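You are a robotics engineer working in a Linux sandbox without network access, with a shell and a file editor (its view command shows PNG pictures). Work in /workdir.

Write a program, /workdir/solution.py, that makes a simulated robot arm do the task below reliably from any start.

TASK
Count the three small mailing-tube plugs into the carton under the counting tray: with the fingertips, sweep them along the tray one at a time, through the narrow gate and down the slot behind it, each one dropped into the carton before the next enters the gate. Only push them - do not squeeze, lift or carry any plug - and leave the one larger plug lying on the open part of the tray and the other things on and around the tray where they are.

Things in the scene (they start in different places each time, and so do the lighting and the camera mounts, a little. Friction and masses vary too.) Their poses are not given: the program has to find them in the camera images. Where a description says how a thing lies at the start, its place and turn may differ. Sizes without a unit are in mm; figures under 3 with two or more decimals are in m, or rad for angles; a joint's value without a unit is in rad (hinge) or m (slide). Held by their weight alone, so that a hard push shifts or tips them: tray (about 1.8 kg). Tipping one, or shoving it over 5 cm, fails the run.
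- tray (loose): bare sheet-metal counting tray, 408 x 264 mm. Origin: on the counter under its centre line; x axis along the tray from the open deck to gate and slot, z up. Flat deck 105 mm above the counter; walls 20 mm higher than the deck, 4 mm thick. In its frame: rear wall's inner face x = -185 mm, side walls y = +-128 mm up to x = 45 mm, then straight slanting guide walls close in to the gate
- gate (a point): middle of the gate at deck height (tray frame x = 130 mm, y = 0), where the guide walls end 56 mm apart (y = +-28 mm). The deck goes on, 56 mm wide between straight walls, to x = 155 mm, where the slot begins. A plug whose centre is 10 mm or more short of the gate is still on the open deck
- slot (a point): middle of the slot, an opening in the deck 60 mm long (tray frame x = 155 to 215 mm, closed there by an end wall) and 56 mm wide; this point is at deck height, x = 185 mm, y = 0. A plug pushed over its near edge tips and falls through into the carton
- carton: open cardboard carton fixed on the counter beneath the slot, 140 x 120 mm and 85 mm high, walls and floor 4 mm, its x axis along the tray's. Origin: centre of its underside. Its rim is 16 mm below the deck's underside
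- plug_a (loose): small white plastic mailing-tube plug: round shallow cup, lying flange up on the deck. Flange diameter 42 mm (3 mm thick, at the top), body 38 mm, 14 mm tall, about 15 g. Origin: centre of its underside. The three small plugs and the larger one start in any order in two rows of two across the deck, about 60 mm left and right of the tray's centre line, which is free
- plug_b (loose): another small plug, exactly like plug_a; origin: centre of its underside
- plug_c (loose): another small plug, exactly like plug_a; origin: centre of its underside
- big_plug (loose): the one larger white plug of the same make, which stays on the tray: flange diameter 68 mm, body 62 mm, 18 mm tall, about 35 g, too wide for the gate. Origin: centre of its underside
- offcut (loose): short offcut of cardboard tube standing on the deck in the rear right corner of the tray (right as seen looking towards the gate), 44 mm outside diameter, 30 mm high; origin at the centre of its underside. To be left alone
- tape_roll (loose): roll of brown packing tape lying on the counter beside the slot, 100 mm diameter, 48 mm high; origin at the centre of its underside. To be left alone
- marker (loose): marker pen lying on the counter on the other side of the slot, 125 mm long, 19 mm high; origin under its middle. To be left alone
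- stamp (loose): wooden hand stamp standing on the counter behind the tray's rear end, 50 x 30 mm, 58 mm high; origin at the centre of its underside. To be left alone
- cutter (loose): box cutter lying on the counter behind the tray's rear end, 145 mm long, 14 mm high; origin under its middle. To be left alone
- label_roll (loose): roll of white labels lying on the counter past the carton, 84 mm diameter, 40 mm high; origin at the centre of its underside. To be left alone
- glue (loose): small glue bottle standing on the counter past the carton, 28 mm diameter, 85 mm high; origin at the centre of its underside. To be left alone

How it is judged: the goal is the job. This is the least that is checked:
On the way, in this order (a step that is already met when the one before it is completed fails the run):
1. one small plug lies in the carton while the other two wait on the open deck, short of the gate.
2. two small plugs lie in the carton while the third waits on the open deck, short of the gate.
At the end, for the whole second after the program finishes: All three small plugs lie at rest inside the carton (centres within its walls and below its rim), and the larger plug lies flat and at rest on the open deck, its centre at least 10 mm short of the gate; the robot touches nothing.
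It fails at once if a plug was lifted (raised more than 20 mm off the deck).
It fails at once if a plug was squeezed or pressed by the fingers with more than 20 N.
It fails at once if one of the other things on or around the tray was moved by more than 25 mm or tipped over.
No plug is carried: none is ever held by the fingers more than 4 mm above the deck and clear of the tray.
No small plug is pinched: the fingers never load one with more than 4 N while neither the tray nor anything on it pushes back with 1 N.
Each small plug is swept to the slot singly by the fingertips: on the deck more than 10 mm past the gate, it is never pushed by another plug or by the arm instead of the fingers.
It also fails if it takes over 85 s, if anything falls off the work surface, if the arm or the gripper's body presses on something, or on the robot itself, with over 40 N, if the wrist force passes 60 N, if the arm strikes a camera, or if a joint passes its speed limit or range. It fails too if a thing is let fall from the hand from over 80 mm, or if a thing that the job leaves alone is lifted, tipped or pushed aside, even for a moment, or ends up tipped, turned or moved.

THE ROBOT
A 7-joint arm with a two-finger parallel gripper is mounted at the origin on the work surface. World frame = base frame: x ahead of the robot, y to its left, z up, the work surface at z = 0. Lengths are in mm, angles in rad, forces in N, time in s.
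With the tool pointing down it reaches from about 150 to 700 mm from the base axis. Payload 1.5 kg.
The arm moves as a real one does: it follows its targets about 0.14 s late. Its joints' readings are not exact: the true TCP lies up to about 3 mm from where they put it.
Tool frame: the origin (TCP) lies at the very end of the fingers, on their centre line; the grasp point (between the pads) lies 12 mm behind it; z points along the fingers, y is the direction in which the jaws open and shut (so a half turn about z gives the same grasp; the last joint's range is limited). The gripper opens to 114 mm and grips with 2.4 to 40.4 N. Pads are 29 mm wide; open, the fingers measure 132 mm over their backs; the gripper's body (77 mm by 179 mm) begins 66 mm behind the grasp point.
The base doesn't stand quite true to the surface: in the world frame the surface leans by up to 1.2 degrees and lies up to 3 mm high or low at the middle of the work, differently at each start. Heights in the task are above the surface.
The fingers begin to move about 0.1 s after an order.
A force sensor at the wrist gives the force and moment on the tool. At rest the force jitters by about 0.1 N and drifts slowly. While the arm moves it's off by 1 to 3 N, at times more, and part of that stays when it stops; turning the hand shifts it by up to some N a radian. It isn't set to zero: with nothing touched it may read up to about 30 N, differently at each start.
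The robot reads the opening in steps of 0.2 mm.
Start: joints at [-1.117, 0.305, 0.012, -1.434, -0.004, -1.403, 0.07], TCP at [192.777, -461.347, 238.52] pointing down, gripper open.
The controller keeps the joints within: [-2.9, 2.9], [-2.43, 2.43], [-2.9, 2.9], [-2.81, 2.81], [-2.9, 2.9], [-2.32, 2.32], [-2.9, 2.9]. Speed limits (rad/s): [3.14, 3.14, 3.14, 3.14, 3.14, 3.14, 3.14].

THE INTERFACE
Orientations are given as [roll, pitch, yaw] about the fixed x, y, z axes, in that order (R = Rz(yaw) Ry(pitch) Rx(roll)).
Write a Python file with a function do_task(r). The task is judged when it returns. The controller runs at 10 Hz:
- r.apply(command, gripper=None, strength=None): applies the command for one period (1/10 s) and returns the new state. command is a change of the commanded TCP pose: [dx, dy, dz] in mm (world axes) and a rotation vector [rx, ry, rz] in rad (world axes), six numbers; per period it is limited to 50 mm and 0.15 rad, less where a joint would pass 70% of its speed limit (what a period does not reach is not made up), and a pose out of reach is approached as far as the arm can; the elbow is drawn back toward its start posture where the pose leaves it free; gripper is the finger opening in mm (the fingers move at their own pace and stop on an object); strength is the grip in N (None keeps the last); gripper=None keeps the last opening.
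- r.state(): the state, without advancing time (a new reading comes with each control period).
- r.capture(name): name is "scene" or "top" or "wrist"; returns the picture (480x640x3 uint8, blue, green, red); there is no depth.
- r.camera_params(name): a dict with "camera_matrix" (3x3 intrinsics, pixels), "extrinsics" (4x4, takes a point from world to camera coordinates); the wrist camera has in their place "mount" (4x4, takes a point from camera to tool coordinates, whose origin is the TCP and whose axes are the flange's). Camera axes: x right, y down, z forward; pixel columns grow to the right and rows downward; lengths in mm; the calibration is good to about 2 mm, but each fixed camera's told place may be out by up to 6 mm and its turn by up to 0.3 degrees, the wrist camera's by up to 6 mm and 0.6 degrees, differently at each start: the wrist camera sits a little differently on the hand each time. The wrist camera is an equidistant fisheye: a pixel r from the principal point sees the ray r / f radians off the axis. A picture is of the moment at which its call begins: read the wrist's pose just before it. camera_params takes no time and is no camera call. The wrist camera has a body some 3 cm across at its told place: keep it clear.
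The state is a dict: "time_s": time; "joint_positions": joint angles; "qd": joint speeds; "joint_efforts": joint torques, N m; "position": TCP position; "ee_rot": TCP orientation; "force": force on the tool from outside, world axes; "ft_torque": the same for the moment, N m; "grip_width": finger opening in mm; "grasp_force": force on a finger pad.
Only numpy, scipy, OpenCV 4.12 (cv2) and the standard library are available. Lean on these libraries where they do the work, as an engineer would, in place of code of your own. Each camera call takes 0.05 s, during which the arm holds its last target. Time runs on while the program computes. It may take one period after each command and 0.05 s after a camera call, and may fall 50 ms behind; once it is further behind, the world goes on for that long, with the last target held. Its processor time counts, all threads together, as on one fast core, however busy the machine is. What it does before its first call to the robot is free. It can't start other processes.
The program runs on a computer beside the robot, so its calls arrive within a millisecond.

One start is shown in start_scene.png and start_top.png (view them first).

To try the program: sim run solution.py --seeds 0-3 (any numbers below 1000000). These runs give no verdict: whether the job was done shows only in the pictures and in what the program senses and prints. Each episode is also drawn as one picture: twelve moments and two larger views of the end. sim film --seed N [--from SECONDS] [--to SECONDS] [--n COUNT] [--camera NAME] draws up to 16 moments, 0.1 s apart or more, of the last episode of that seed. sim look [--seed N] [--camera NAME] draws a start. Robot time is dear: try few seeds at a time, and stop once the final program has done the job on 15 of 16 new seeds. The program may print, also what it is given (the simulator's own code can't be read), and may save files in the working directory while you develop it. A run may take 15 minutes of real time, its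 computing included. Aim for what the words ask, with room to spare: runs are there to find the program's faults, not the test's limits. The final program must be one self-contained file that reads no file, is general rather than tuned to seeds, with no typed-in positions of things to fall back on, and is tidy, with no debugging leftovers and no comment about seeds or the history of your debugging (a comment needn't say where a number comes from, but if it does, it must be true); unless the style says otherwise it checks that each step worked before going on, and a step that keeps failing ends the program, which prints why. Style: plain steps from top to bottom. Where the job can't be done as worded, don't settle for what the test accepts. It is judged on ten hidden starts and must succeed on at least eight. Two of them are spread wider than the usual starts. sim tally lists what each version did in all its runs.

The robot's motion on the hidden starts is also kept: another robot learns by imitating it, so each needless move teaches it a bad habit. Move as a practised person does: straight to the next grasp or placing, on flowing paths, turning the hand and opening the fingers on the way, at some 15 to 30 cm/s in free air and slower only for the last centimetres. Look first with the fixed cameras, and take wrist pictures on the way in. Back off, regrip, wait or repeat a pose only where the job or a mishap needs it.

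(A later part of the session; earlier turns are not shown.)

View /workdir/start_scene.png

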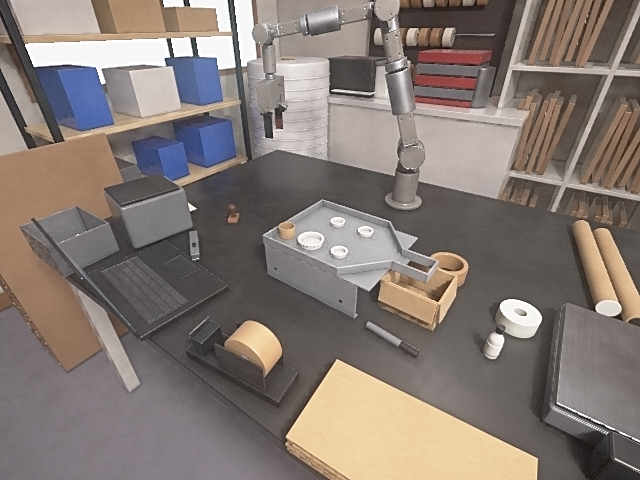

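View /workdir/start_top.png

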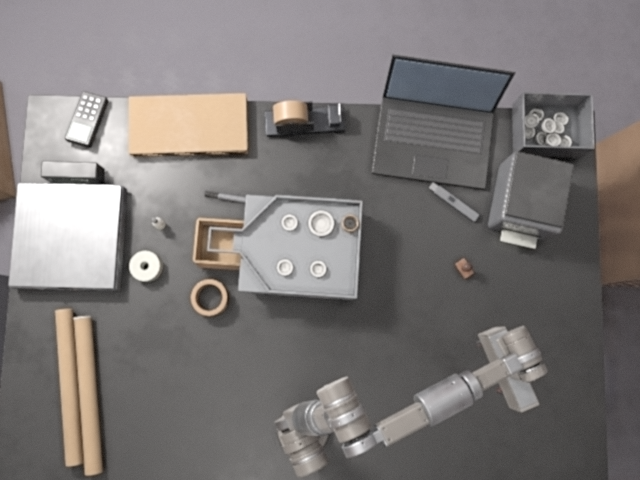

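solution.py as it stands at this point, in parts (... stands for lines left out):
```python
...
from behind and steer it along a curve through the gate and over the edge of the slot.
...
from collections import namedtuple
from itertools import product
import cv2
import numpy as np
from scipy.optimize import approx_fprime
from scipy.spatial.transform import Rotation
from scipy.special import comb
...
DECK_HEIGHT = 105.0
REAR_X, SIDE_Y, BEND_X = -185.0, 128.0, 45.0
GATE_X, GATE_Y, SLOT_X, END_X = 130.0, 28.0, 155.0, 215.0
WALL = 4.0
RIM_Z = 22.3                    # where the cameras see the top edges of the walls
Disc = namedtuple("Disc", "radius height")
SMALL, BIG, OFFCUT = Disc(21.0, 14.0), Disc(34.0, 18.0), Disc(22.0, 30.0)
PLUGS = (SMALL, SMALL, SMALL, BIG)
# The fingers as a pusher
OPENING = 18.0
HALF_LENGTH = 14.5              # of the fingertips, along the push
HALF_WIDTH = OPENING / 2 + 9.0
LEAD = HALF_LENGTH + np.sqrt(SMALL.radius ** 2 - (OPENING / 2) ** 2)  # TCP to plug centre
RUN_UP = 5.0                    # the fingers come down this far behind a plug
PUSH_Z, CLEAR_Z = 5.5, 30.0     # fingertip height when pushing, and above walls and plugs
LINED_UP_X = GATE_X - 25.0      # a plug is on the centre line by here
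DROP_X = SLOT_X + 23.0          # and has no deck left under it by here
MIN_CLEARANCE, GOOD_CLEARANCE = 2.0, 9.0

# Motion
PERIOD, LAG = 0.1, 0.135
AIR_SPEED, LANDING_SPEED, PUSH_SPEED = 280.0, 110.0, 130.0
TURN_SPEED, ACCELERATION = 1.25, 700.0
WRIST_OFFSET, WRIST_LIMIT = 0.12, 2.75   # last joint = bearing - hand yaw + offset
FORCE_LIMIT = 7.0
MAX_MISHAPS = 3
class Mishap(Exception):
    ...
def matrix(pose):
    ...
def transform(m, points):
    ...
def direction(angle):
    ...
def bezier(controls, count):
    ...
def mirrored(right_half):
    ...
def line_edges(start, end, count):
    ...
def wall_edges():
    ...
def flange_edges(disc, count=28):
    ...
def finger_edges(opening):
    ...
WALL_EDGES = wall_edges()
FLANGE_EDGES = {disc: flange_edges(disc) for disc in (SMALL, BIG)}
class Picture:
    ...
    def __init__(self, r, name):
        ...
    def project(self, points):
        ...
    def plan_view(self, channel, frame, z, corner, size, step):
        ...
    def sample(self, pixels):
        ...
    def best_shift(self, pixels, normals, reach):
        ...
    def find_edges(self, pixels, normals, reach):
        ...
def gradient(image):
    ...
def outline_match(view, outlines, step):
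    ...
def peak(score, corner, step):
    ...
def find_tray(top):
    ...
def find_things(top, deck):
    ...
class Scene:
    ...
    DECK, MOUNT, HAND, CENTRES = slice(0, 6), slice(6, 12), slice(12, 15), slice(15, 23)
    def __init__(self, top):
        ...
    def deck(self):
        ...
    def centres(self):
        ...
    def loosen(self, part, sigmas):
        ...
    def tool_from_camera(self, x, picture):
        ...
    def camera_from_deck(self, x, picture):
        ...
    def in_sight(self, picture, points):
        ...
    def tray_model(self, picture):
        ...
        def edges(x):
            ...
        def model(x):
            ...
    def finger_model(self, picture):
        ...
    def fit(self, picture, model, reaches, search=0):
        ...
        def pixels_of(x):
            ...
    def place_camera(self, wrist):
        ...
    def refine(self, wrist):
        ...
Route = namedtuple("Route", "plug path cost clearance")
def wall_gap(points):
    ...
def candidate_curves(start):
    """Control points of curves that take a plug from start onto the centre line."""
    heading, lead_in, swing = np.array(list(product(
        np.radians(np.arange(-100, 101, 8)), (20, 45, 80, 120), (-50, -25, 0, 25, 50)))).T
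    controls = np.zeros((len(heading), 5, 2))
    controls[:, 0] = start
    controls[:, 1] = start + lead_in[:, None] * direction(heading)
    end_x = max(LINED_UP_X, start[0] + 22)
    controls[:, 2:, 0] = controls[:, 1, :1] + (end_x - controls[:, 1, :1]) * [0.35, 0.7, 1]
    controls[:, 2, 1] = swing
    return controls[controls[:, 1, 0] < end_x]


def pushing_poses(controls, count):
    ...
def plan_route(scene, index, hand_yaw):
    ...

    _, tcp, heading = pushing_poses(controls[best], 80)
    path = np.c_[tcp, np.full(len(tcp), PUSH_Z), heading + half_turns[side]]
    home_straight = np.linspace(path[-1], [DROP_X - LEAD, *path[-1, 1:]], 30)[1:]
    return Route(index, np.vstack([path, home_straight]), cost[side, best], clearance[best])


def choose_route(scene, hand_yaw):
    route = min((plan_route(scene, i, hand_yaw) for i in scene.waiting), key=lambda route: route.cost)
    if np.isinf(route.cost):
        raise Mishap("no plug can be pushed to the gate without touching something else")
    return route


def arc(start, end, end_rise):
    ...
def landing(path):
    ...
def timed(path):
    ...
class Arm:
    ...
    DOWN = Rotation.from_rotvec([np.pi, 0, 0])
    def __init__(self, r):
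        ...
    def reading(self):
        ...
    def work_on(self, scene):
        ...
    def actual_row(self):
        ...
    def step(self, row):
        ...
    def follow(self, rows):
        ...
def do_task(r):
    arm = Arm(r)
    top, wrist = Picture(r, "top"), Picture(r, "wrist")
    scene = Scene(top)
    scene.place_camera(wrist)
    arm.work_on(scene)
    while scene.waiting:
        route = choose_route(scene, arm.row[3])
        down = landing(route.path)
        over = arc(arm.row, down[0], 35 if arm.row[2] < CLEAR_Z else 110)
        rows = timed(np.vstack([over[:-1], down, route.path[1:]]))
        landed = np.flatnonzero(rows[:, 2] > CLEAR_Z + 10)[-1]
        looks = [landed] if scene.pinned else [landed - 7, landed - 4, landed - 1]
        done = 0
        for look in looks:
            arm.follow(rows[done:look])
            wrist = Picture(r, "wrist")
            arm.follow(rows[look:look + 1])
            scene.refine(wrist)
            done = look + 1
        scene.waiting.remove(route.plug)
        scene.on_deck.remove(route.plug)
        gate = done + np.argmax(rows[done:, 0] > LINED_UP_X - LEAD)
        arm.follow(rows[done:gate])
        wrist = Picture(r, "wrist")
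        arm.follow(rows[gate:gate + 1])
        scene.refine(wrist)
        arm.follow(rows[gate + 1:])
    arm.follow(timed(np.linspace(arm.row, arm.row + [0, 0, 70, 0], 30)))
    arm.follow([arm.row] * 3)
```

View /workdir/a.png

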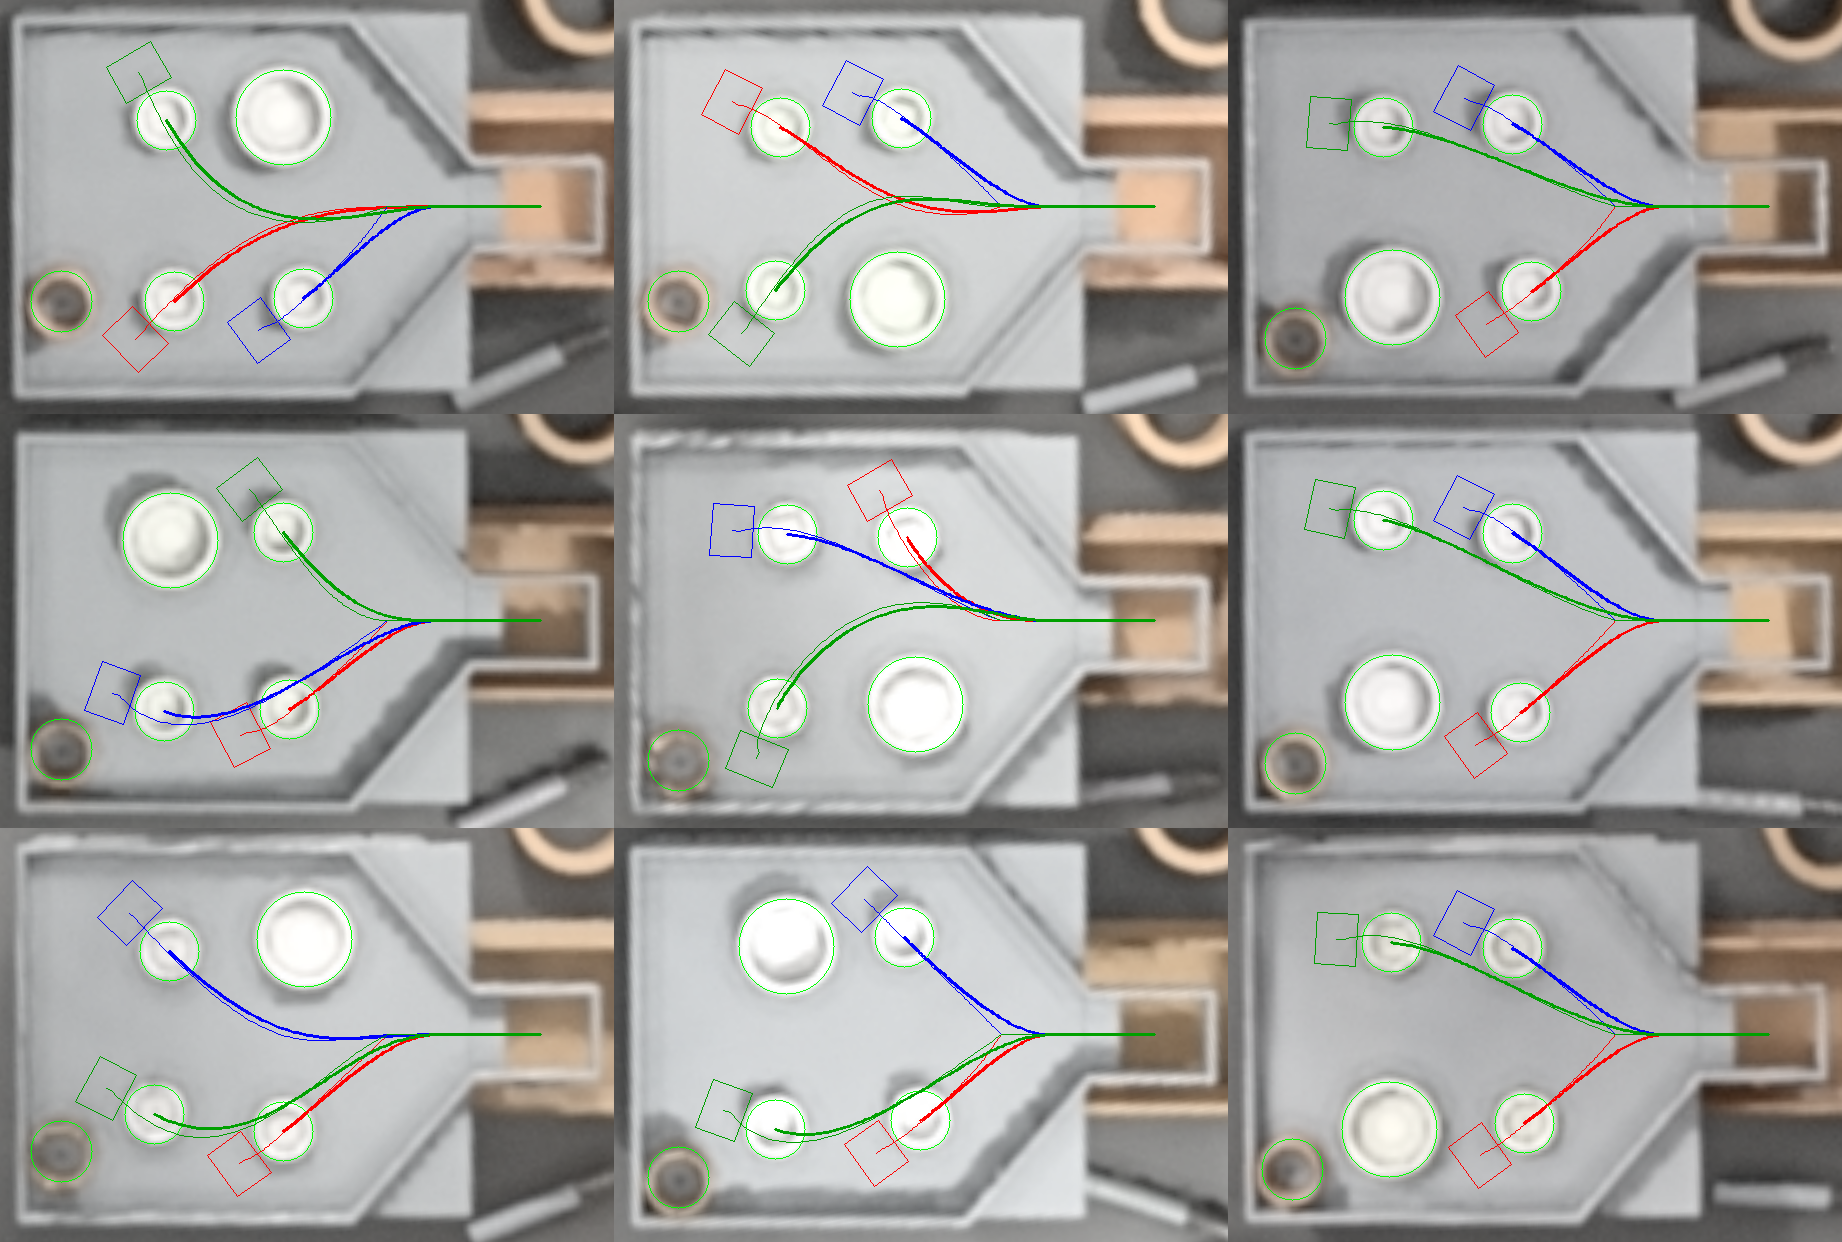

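```bash
cd /workdir; python3 - <<'E'
s=open('solution.py').read()
s=s.replace("np.zeros((len(heading), 5, 2))","np.zeros((len(heading), 6, 2))").replace("[0.35, 0.7, 1]","[0.25, 0.5, 0.75, 1]").replace("(20, 45, 80, 120), (-50, -25, 0, 25, 50)","(20, 35, 60, 100), (-60, -30, 0, 30, 60)")
s=s.replace("LINED_UP_X = GATE_X - 25.0","LINED_UP_X = GATE_X - 10.0")
open('solution.py','w').write(s)
E
cat > dev/wrap.py <<'E'

import pickle as _pk, time as _tm
_task=do_task
class _Rec:
    def __init__(s,r): s.r=r;s.log=[];s.pics=[];s.par={n:r.camera_params(n) for n in('top','scene','wrist')};s.fits=[];s.routes=[]
    def state(s): return s.r.state()
    def camera_params(s,n): return s.r.camera_params(n)
    def capture(s,n):
        st=s.r.state();im=s.r.capture(n);s.pics.append((n,st,im));return im
    def apply(s,c,**k):
        st=s.r.apply(c,**k);s.log.append((np.array(c),st));return st
def do_task(r):
    R=_Rec(r);f=Scene.fit;cr=choose_route;G=globals()
    def fit(self,p,m,**k):
        v=f(self,p,m,**k);R.fits.append((p.state['time_s'],v,len(m(self.x)[1]),self.x.copy()));return v
    def choose(*a):
        v=cr(*a);R.routes.append((tuple(v),a[0].centres.copy(),a[0].offcut));return v
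    Scene.fit=fit;G['choose_route']=choose
    try: _task(R)
    finally:
        Scene.fit=f;G['choose_route']=cr
        end=r.state()['time_s']
        for n in('top','scene','wrist'):R.capture(n)
        _pk.dump(dict(log=R.log,pics=R.pics,par=R.par,fits=R.fits,routes=R.routes,end=end),open('dev/rec_%d.pkl'%int(_tm.time()*1000),'wb'))
E
cat > dev/go.sh <<'E'
#!/bin/bash
# usage: go.sh seeds...   (one recorded run each)
cd /workdir; cat solution.py ${EXTRA} dev/wrap.py > devrun.py
for s in "$@"; do sim run devrun.py --seeds $s; mv dev/rec_*.pkl dev/run$s.pkl; python3 dev/ana.py $s; done
E
cat > dev/ana.py <<'E'
import sys,pickle,numpy as np
sys.path.insert(0,'.')
import solution as S
np.set_printoptions(suppress=True,precision=1,linewidth=220)
for seed in sys.argv[1:]:
    D=pickle.load(open('dev/run%s.pkl'%seed,'rb'))
    deck=D['fits'][-1][3][:6];Ti=np.linalg.inv(S.matrix(deck))
    P=S.transform(Ti,np.array([s['position'] for _,s in D['log']]));t=np.array([s['time_s'] for _,s in D['log']]);F=np.array([s['force'] for _,s in D['log']]);Q=np.array([s['joint_positions'] for _,s in D['log']])
    print('  deck',deck[:3],np.degrees(deck[3:]),'mount',D['fits'][-1][3][6:9],'first move %.2f end %.1f'%(t[0],D['end']),'q7 %.2f %.2f'%(Q[:,6].min(),Q[:,6].max()),'max gap %.2f'%np.diff(t).max())
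    print('  fits',' '.join('%.1f:%.2f/%d'%f[:3] for f in D['fits']))
    print('  deck drift',' '.join(str(S.transform(Ti@S.matrix(f[3][:6]),np.array([60.,0,0]))-[60,0,0]) for f in D['fits'][3::2]))
    low=P[:,2]<10;ed=np.flatnonzero(np.diff(np.r_[0,low,0]))
    for k,(a,b) in enumerate(ed.reshape(-1,2)):
        g=P[a:b][P[a:b,0]>110];rt=D['routes'][min(k,len(D['routes'])-1)][0]
        dev=np.linalg.norm(P[a:b,None,:2]-np.concatenate([np.linspace(u,v,6) for u,v in zip(rt[1][:-1,:2],rt[1][1:,:2])]),axis=2).min(1)
        print('  push t %.1f-%.1f z %.1f..%.1f gate|y| %.1f xend %.1f dF %.1f pathdev %.1f clear %.1f yaw0 %.0f'%(t[a],t[b-1],P[a:b,2].min(),P[a+3:b-2,2].max(),abs(g[:,1]).max() if len(g) else -1,P[a:b,0].max(),np.linalg.norm(F[a:b]-F[a-4],axis=1).max(),dev.max(),rt[3],np.degrees(rt[1][0,3])))
E
chmod +x dev/go.sh; dev/go.sh 0
```

```text
seed 0: ran (17.72 s, 0.47 s of it while the program computed)
  peaks (forces smoothed over 0.04 s; joint_speed as a share of its limit): {'wrist_N': 2.64, 'joint_speed': 0.49}
seed 0 drawn, picture: /workdir/pics/film_4_0.png
1 run
  deck [539.   96.2 108. ] [ 0.2 -0.4 81.5] mount [ 3.  -3.6 -0.1] first move 0.67 end 16.3 q7 -1.12 2.20 max gap 0.15
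  fits 0.0:0.65/264 0.0:0.73/376 0.1:1.00/66 2.3:0.99/79 2.6:0.97/34 2.6:0.99/83 3.0:1.00/34 3.0:0.92/107 5.5:1.00/34 5.5:0.87/148 7.2:1.00/34 7.2:0.85/165 9.2:1.00/34 9.2:0.80/121 11.7:1.00/34 11.7:0.69/153 14.5:0.76/34 14.5:0.67/83
  deck drift [ 0.7 -5.  -1.8] [ 0.6 -2.9 -1.5] [ 0.9 -1.7 -0.9] [ 0.3 -0.8  0.1] [ 0.3 -0.9  0.1] [ 0.2 -0.9  0.2] [ 0.3 -0.6  0. ] [-0.  0. -0.]
  push t 3.8-6.4 z 1.1..6.4 gate|y| 3.9 xend 145.3 dF 3.9 pathdev 4.6 clear 10.3 yaw0 -136
  push t 7.9-10.1 z 0.4..7.9 gate|y| 2.5 xend 143.3 dF 2.8 pathdev 4.4 clear 12.0 yaw0 -152
  push t 12.4-15.4 z 2.5..6.3 gate|y| 1.1 xend 146.2 dF 2.7 pathdev 3.0 clear 8.6 yaw0 -68
```

View /workdir/pics/film_4_0.png

```bash
cd /workdir; cat > dev/tr.py <<'E'
import sys,pickle,numpy as np,cv2
sys.path.insert(0,'.')
import solution as S
np.set_printoptions(suppress=True,precision=1,linewidth=220)
D=pickle.load(open('dev/run%s.pkl'%sys.argv[1],'rb'))
deck=D['fits'][-1][3][:6];Ti=np.linalg.inv(S.matrix(deck))
C=np.cumsum([c[:3] for c,_ in D['log']],0)+[192.777,-461.347,238.52]
for (c,s),p in zip(D['log'],C):
    if float(sys.argv[2])<s['time_s']<float(sys.argv[3]): print('%.2f'%s['time_s'],S.transform(Ti,p),S.transform(Ti,s['position']),np.degrees(s['ee_rot']).round(1),'v %.0f'%(10*np.linalg.norm(c[:3])),s['force'])
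im=[i for n,s,i in D['pics'] if n=='wrist'][1:]
im+=[cv2.resize(i[120:360,150:470],None,fx=2,fy=2) for n,s,i in D['pics'][-3:-1]]
while len(im)%4: im.append(0*im[0])
cv2.imwrite('a.png',cv2.resize(np.vstack([np.hstack(im[i:i+4]) for i in range(0,len(im),4)]),None,fx=.75,fy=.75,interpolation=cv2.INTER_AREA))
E
python3 dev/tr.py 0 2.4 10.5
```

View /workdir/a.png

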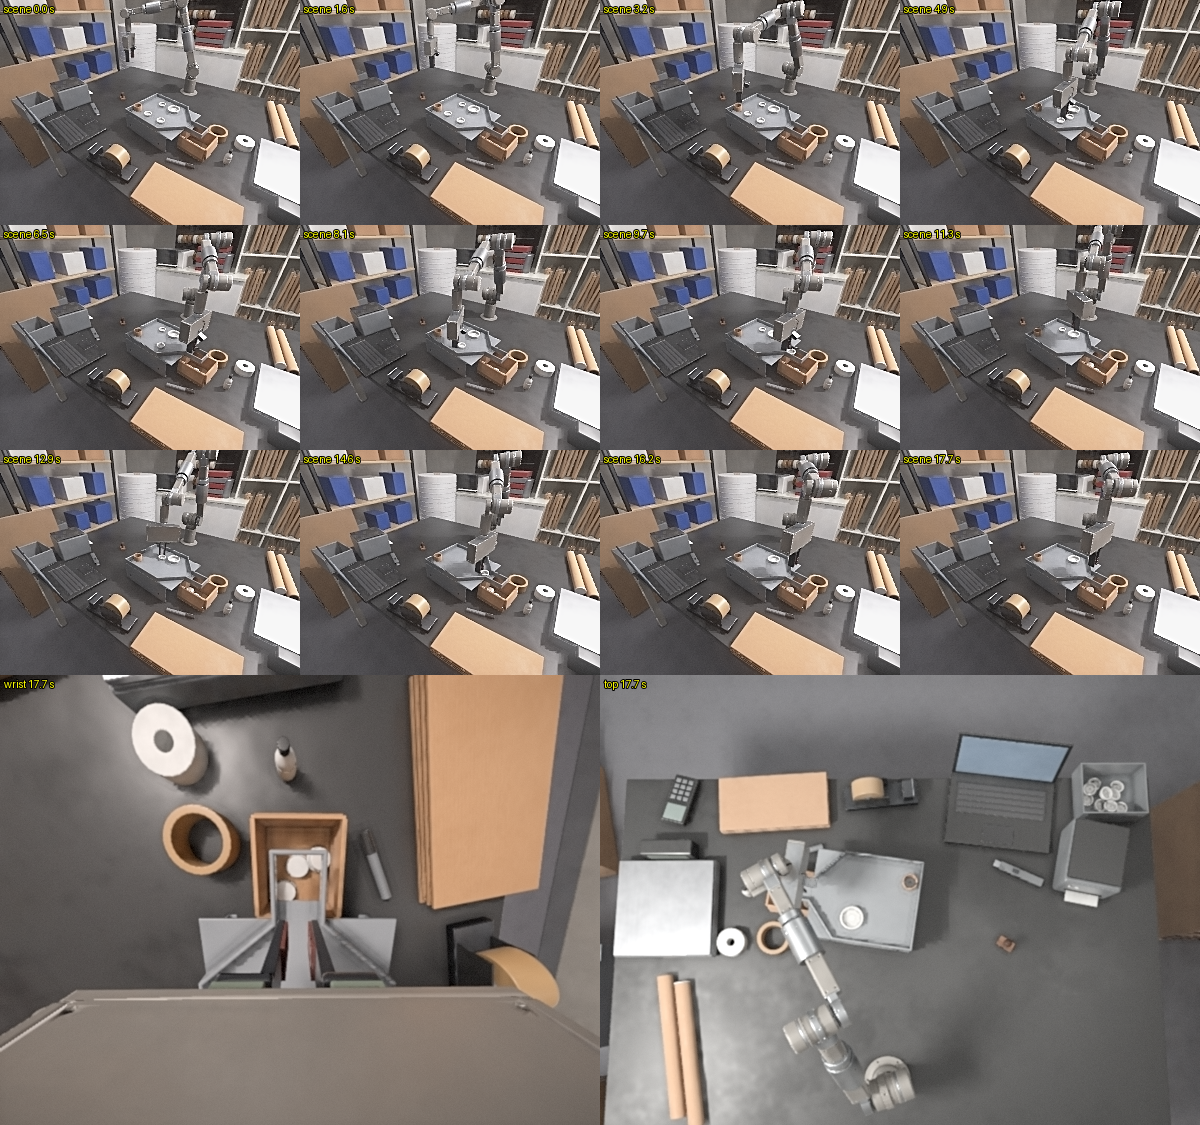

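```text
2.42 [-246.4    1.9  114. ] [-267.2   21.7  118. ] [-180.    -0.2  -60.3] v 276 [ 2.9  5.5 -8.9]
2.52 [-224.7  -12.9  110.2] [-255.2   10.6  115.5] [179.8  -0.1 -60.4] v 265 [ 2.4  5.2 -9. ]
2.62 [-202.7  -28.1  105.3] [-235.1   -4.1  111.9] [179.7  -0.1 -59.8] v 272 [ 2.6  5.1 -9. ]
2.77 [-180.6  -43.6   99.1] [-200.3  -25.2  106.1] [-179.8    0.   -58.1] v 277 [ 3.4  8.3 -9.5]
2.87 [-159.6  -58.2   91.3] [-190.3  -36.1  101.6] [179.7  -0.1 -58. ] v 267 [ 2.7  4.2 -8.4]
2.97 [-138.7  -72.5   80.7] [-172.1  -50.4   94.4] [179.7  -0.1 -57.8] v 274 [ 3.1  6.5 -8.2]
3.12 [-119.6  -85.5   65.7] [-137.2  -69.    81.7] [-179.8    0.1  -55.9] v 276 [ 2.8  7.7 -8.8]
3.22 [-108.6  -93.5   47.9] [-127.9  -79.3   70.6] [179.9  -0.2 -55.6] v 224 [ 2.5  3.8 -8.1]
3.32 [-105.   -95.6   32.7] [-115.2  -89.7   54.4] [-179.8   -0.2  -55.2] v 157 [ 4.2  4.2 -8.9]
3.42 [-104.5  -95.4   22.4] [-102.9  -93.7   40. ] [-179.7    0.1  -54.5] v 104 [ 1.8  6.8 -8.8]
3.52 [-105.1  -95.2   14. ] [-103.   -96.1   28.3] [-179.7   -0.1  -54.6] v 84 [ 2.9  5.8 -9.5]
3.62 [-105.1  -94.6    7.3] [-105.3  -94.9   18.4] [-179.9    0.   -54.9] v 68 [ 2.5  4.8 -9.8]
3.72 [-101.6  -91.2    4.7] [-105.6  -95.6   10.8] [-179.8   -0.   -55. ] v 55 [ 2.6  5.1 -9.5]
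3.82 [-94.2 -82.9   4.6] [-104.7  -92.9    5.6] [-179.8    0.   -55.2] v 112 [ 3.6  4.9 -8.3]
3.92 [-85.4 -73.8   4.6] [-102.6  -84.6    1.2] [179.6   0.2 -56.4] v 127 [ 2.9  4.3 -9.8]
4.02 [-76.1 -65.2   5.2] [-91.8 -75.4   1.1] [179.6   0.4 -57.9] v 127 [ 2.4  5.9 -8.7]
4.12 [-67.3 -57.    5.7] [-78.8 -67.4   1.5] [179.8   0.4 -59.5] v 121 [ 3.4  4.1 -8.8]
4.22 [-59.  -49.1   6.1] [-67.1 -59.6   2.1] [-180.     0.3  -61.9] v 114 [ 3.5  4.9 -8.3]
4.32 [-51.  -41.7   6.4] [-59.7 -51.4   2.7] [180.    0.3 -64.8] v 110 [ 2.8  5.4 -9. ]
4.42 [-42.6 -34.8   6.7] [-51.4 -43.7   3.1] [180.    0.2 -68.1] v 109 [ 2.3  5.7 -8.9]
4.52 [-33.9 -28.5   6.9] [-43.2 -36.6   3.4] [179.9   0.2 -71.6] v 107 [ 3.   5.3 -9.3]
4.62 [-24.8 -22.7   7. ] [-34.6 -30.1   3.7] [179.9   0.2 -75.3] v 107 [ 2.9  4.9 -9. ]
4.72 [-15.3 -17.7   7.2] [-25.7 -24.1   3.9] [179.9   0.1 -79.2] v 108 [ 2.9  4.8 -8.8]
4.82 [ -5.1 -13.3   7.2] [-16.4 -18.6   4. ] [179.9   0.1 -83. ] v 110 [ 3.4  4.9 -9.2]
4.92 [ 5.6 -9.7  7.3] [ -6.6 -13.6   4.2] [179.8   0.1 -86.7] v 113 [ 3.7  5.2 -8.7]
5.02 [17.  -6.9  7.3] [ 3.7 -9.3  4.2] [179.8   0.  -89.9] v 117 [ 3.7  4.7 -9.1]
5.12 [28.9 -5.   7.3] [14.4 -4.9  4.3] [179.7   0.  -92.7] v 121 [ 2.7  5.  -9.5]
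5.22 [41.3 -4.   7.3] [25.5 -1.6  5.8] [179.7  -0.  -95. ] v 125 [ 3.8  4.3 -8.6]
5.32 [54.1 -3.7  7.1] [37.8 -0.4  6.3] [179.8  -0.  -96.8] v 127 [ 3.6  4.9 -9.8]
5.42 [66.9 -3.8  6.8] [50.3  0.2  6.3] [179.9   0.  -97.9] v 128 [ 3.   5.4 -9.6]
5.52 [79.8 -4.1  6.6] [62.2  0.1  6.2] [179.9   0.  -98.7] v 129 [ 2.9  4.4 -8.3]
5.67 [92.7 -4.4  6.3] [79.3 -3.3  6.2] [-179.6    0.3  -98.9] v 130 [ 4.7  5.2 -8.5]
5.77 [105.5  -3.8   6.5] [87.1 -3.4  6.4] [-179.9    0.1  -99.1] v 128 [ 3.8  4.6 -8.8]
5.87 [118.4  -3.5   6.5] [98.1 -4.6  6.4] [-179.9    0.1  -99.1] v 129 [ 4.2  3.7 -8.7]
5.97 [131.6  -2.9   6.5] [112.6  -3.9   6.4] [180.    0.2 -98.9] v 132 [ 4.2  4.9 -7.9]
6.07 [141.7  -2.6   6.4] [127.5  -2.6   6.3] [180.    0.3 -98.6] v 102 [ 3.7  5.5 -8.6]
6.17 [145.   -2.4   6.3] [140.8  -1.7   6.1] [180.    0.5 -98.3] v 33 [ 3.   5.5 -8.5]
6.27 [144.6  -2.3   9.7] [145.1  -2.    6.4] [180.    0.5 -98.4] v 34 [ 3.1  5.  -9.3]
6.37 [144.5  -2.2  16.3] [145.3  -2.1   8.6] [179.9   0.3 -98.5] v 66 [ 3.5  4.9 -8.9]
6.47 [144.5  -2.1  24.7] [145.1  -1.7  11.9] [179.6   0.2 -98.5] v 84 [ 3.  5. -9.]
6.57 [143.4  -2.6  35.5] [145.   -1.3  18.4] [179.5   0.1 -98.5] v 109 [ 2.8  4.7 -9.7]
6.67 [132.5  -8.   45.6] [144.1  -2.1  29.3] [179.6   0.3 -98.3] v 158 [ 3.9  5.9 -9.1]
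6.77 [113.7 -17.2  52.3] [136.8  -6.1  40.4] [179.7   0.4 -96.8] v 220 [ 3.1  5.6 -9. ]
6.87 [ 91.  -28.3  56.1] [120.9 -14.3  48.6] [179.8   0.5 -94.2] v 255 [ 3.2  5.9 -7.5]
6.97 [ 66.9 -40.   57.6] [ 99.6 -24.9  53.6] [179.8   0.4 -90.9] v 268 [ 3.2  5.4 -8.5]
7.07 [ 42.8 -51.7  57.1] [ 75.8 -36.5  56. ] [179.8   0.4 -87.1] v 268 [ 2.9  5.2 -8.3]
7.17 [ 19.2 -63.2  54.4] [ 51.5 -48.1  57.7] [180.    0.4 -83.1] v 264 [ 3.4  6.5 -7.4]
7.32 [ -1.9 -73.4  49. ] [ 15.4 -64.1  58.5] [-179.8    0.1  -78.9] v 241 [ 4.   3.9 -8.5]
7.42 [-16.6 -80.8  40.2] [  0.9 -70.1  54.7] [180.    0.4 -75.7] v 186 [ 2.3  5.6 -8. ]
7.52 [-21.2 -83.3  28.9] [-10.6 -78.8  47.6] [-179.7    0.4  -72.4] v 125 [ 3.2  5.5 -9.1]
7.62 [-21.5 -83.2  18.7] [-22.  -85.3  39.2] [-179.5    0.3  -71.3] v 102 [ 3.2  5.2 -8.9]
7.72 [-21.3 -82.8  10.3] [-26.  -86.1  27.9] [-179.8    0.2  -70.9] v 84 [ 3.3  4.1 -8.9]
7.82 [-19.8 -81.9   3.8] [-19.6 -82.7  16.3] [179.8   0.6 -70.4] v 67 [ 3.3  4.8 -9.2]
7.92 [-14.  -79.3   3. ] [-16.3 -82.2   8. ] [179.9   0.7 -70. ] v 65 [ 3.   6.4 -9.2]
8.02 [ -4.3 -75.6   3.1] [-15.7 -80.8   4.6] [179.8   0.6 -69.7] v 103 [ 2.8  5.  -8.6]
8.12 [  6.  -71.2   3.2] [-11.7 -77.9   2.3] [179.5   0.4 -67.9] v 112 [ 2.7  4.5 -8.4]
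8.22 [ 16.8 -65.7   3.7] [ -2.  -74.4   0.5] [179.4   0.1 -64. ] v 121 [ 3.   3.  -7.8]
8.32 [ 27.5 -58.8   4.4] [  8.9 -69.6   0.4] [179.5   0.3 -61.5] v 128 [ 3.6  3.7 -7.7]
8.42 [ 37.7 -50.4   5. ] [ 20.  -61.7   0.6] [179.5   0.6 -58.8] v 132 [ 2.4  4.7 -8.7]
8.52 [ 46.8 -41.5   5.6] [ 35.5 -52.6   2. ] [179.7   0.7 -57. ] v 127 [ 2.6  5.6 -8.9]
8.62 [ 53.2 -33.4   6. ] [ 49.7 -42.3   3.7] [179.9   0.9 -57.3] v 104 [ 2.7  5.4 -9.2]
8.72 [ 57.4 -26.5   6.2] [ 55.9 -34.4   4.7] [179.9   0.7 -60.2] v 80 [ 3.1  5.1 -8.1]
8.82 [ 61.1 -20.5   6.3] [ 61.1 -27.    5.1] [179.9   0.7 -64.9] v 70 [ 2.7  5.8 -9.6]
8.92 [ 64.5 -15.2   6.4] [ 64.9 -20.6   5.3] [179.8   0.6 -70.5] v 63 [ 2.6  5.2 -8.3]
9.02 [ 68.2 -10.4   6.4] [ 68.4 -15.    5.3] [179.7   0.6 -76.6] v 61 [ 2.8  5.1 -8.7]
9.12 [72.9 -6.   6.4] [ 72.  -10.    5.4] [179.7   0.5 -82.9] v 64 [ 2.8  4.7 -8.4]
9.22 [79.8 -2.6  6.5] [76.3 -5.3  5.4] [179.6   0.4 -89.4] v 77 [ 2.9  4.3 -9.4]
9.37 [89.4 -2.1  6.5] [83.9  0.5  5.9] [179.4   0.3 -96.2] v 97 [ 3.6  5.1 -9.3]
9.47 [102.1  -2.5   6.4] [88.9  2.8  7.1] [179.3   0.2 -98. ] v 127 [ 2.9  3.8 -8.8]
9.57 [115.   -3.1   6.2] [98.4  1.4  7.9] [179.5   0.2 -98.9] v 129 [ 3.2  4.4 -8.5]
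9.67 [128.2  -3.3   5.9] [110.4  -0.8   7.8] [179.7   0.3 -99.1] v 132 [ 3.6  4.2 -8.1]
9.77 [138.9  -3.3   5.6] [123.8  -1.9   6.9] [179.7   0.3 -99.1] v 106 [ 3.2  5.2 -8.7]
9.87 [142.7  -3.2   5.4] [137.7  -1.9   5.9] [179.9   0.5 -98.8] v 38 [ 2.8  5.8 -9.1]
9.97 [142.6  -3.1   8.8] [143.   -2.2   5.7] [179.8   0.4 -98.7] v 34 [ 2.9  5.  -9.3]
10.07 [142.7  -3.   15.6] [143.3  -2.5   7.9] [179.8   0.3 -98.8] v 68 [ 3.6  5.1 -9. ]
10.17 [142.9  -2.8  24.2] [143.8  -2.   11.1] [179.5   0.1 -98.8] v 86 [ 3.4  5.6 -9.2]
10.27 [142.   -2.3  34.1] [143.4  -1.9  17.7] [179.4   0.1 -98.8] v 100 [ 3.   4.9 -9.6]
10.37 [133.1   1.3  42.1] [142.4  -1.8  27.9] [179.6   0.2 -98.1] v 125 [ 4.   5.2 -9.2]
10.47 [118.7   7.3  47.8] [137.2  -1.1  38.8] [179.9   0.5 -94.8] v 165 [ 5.1  6.5 -8.7]
```

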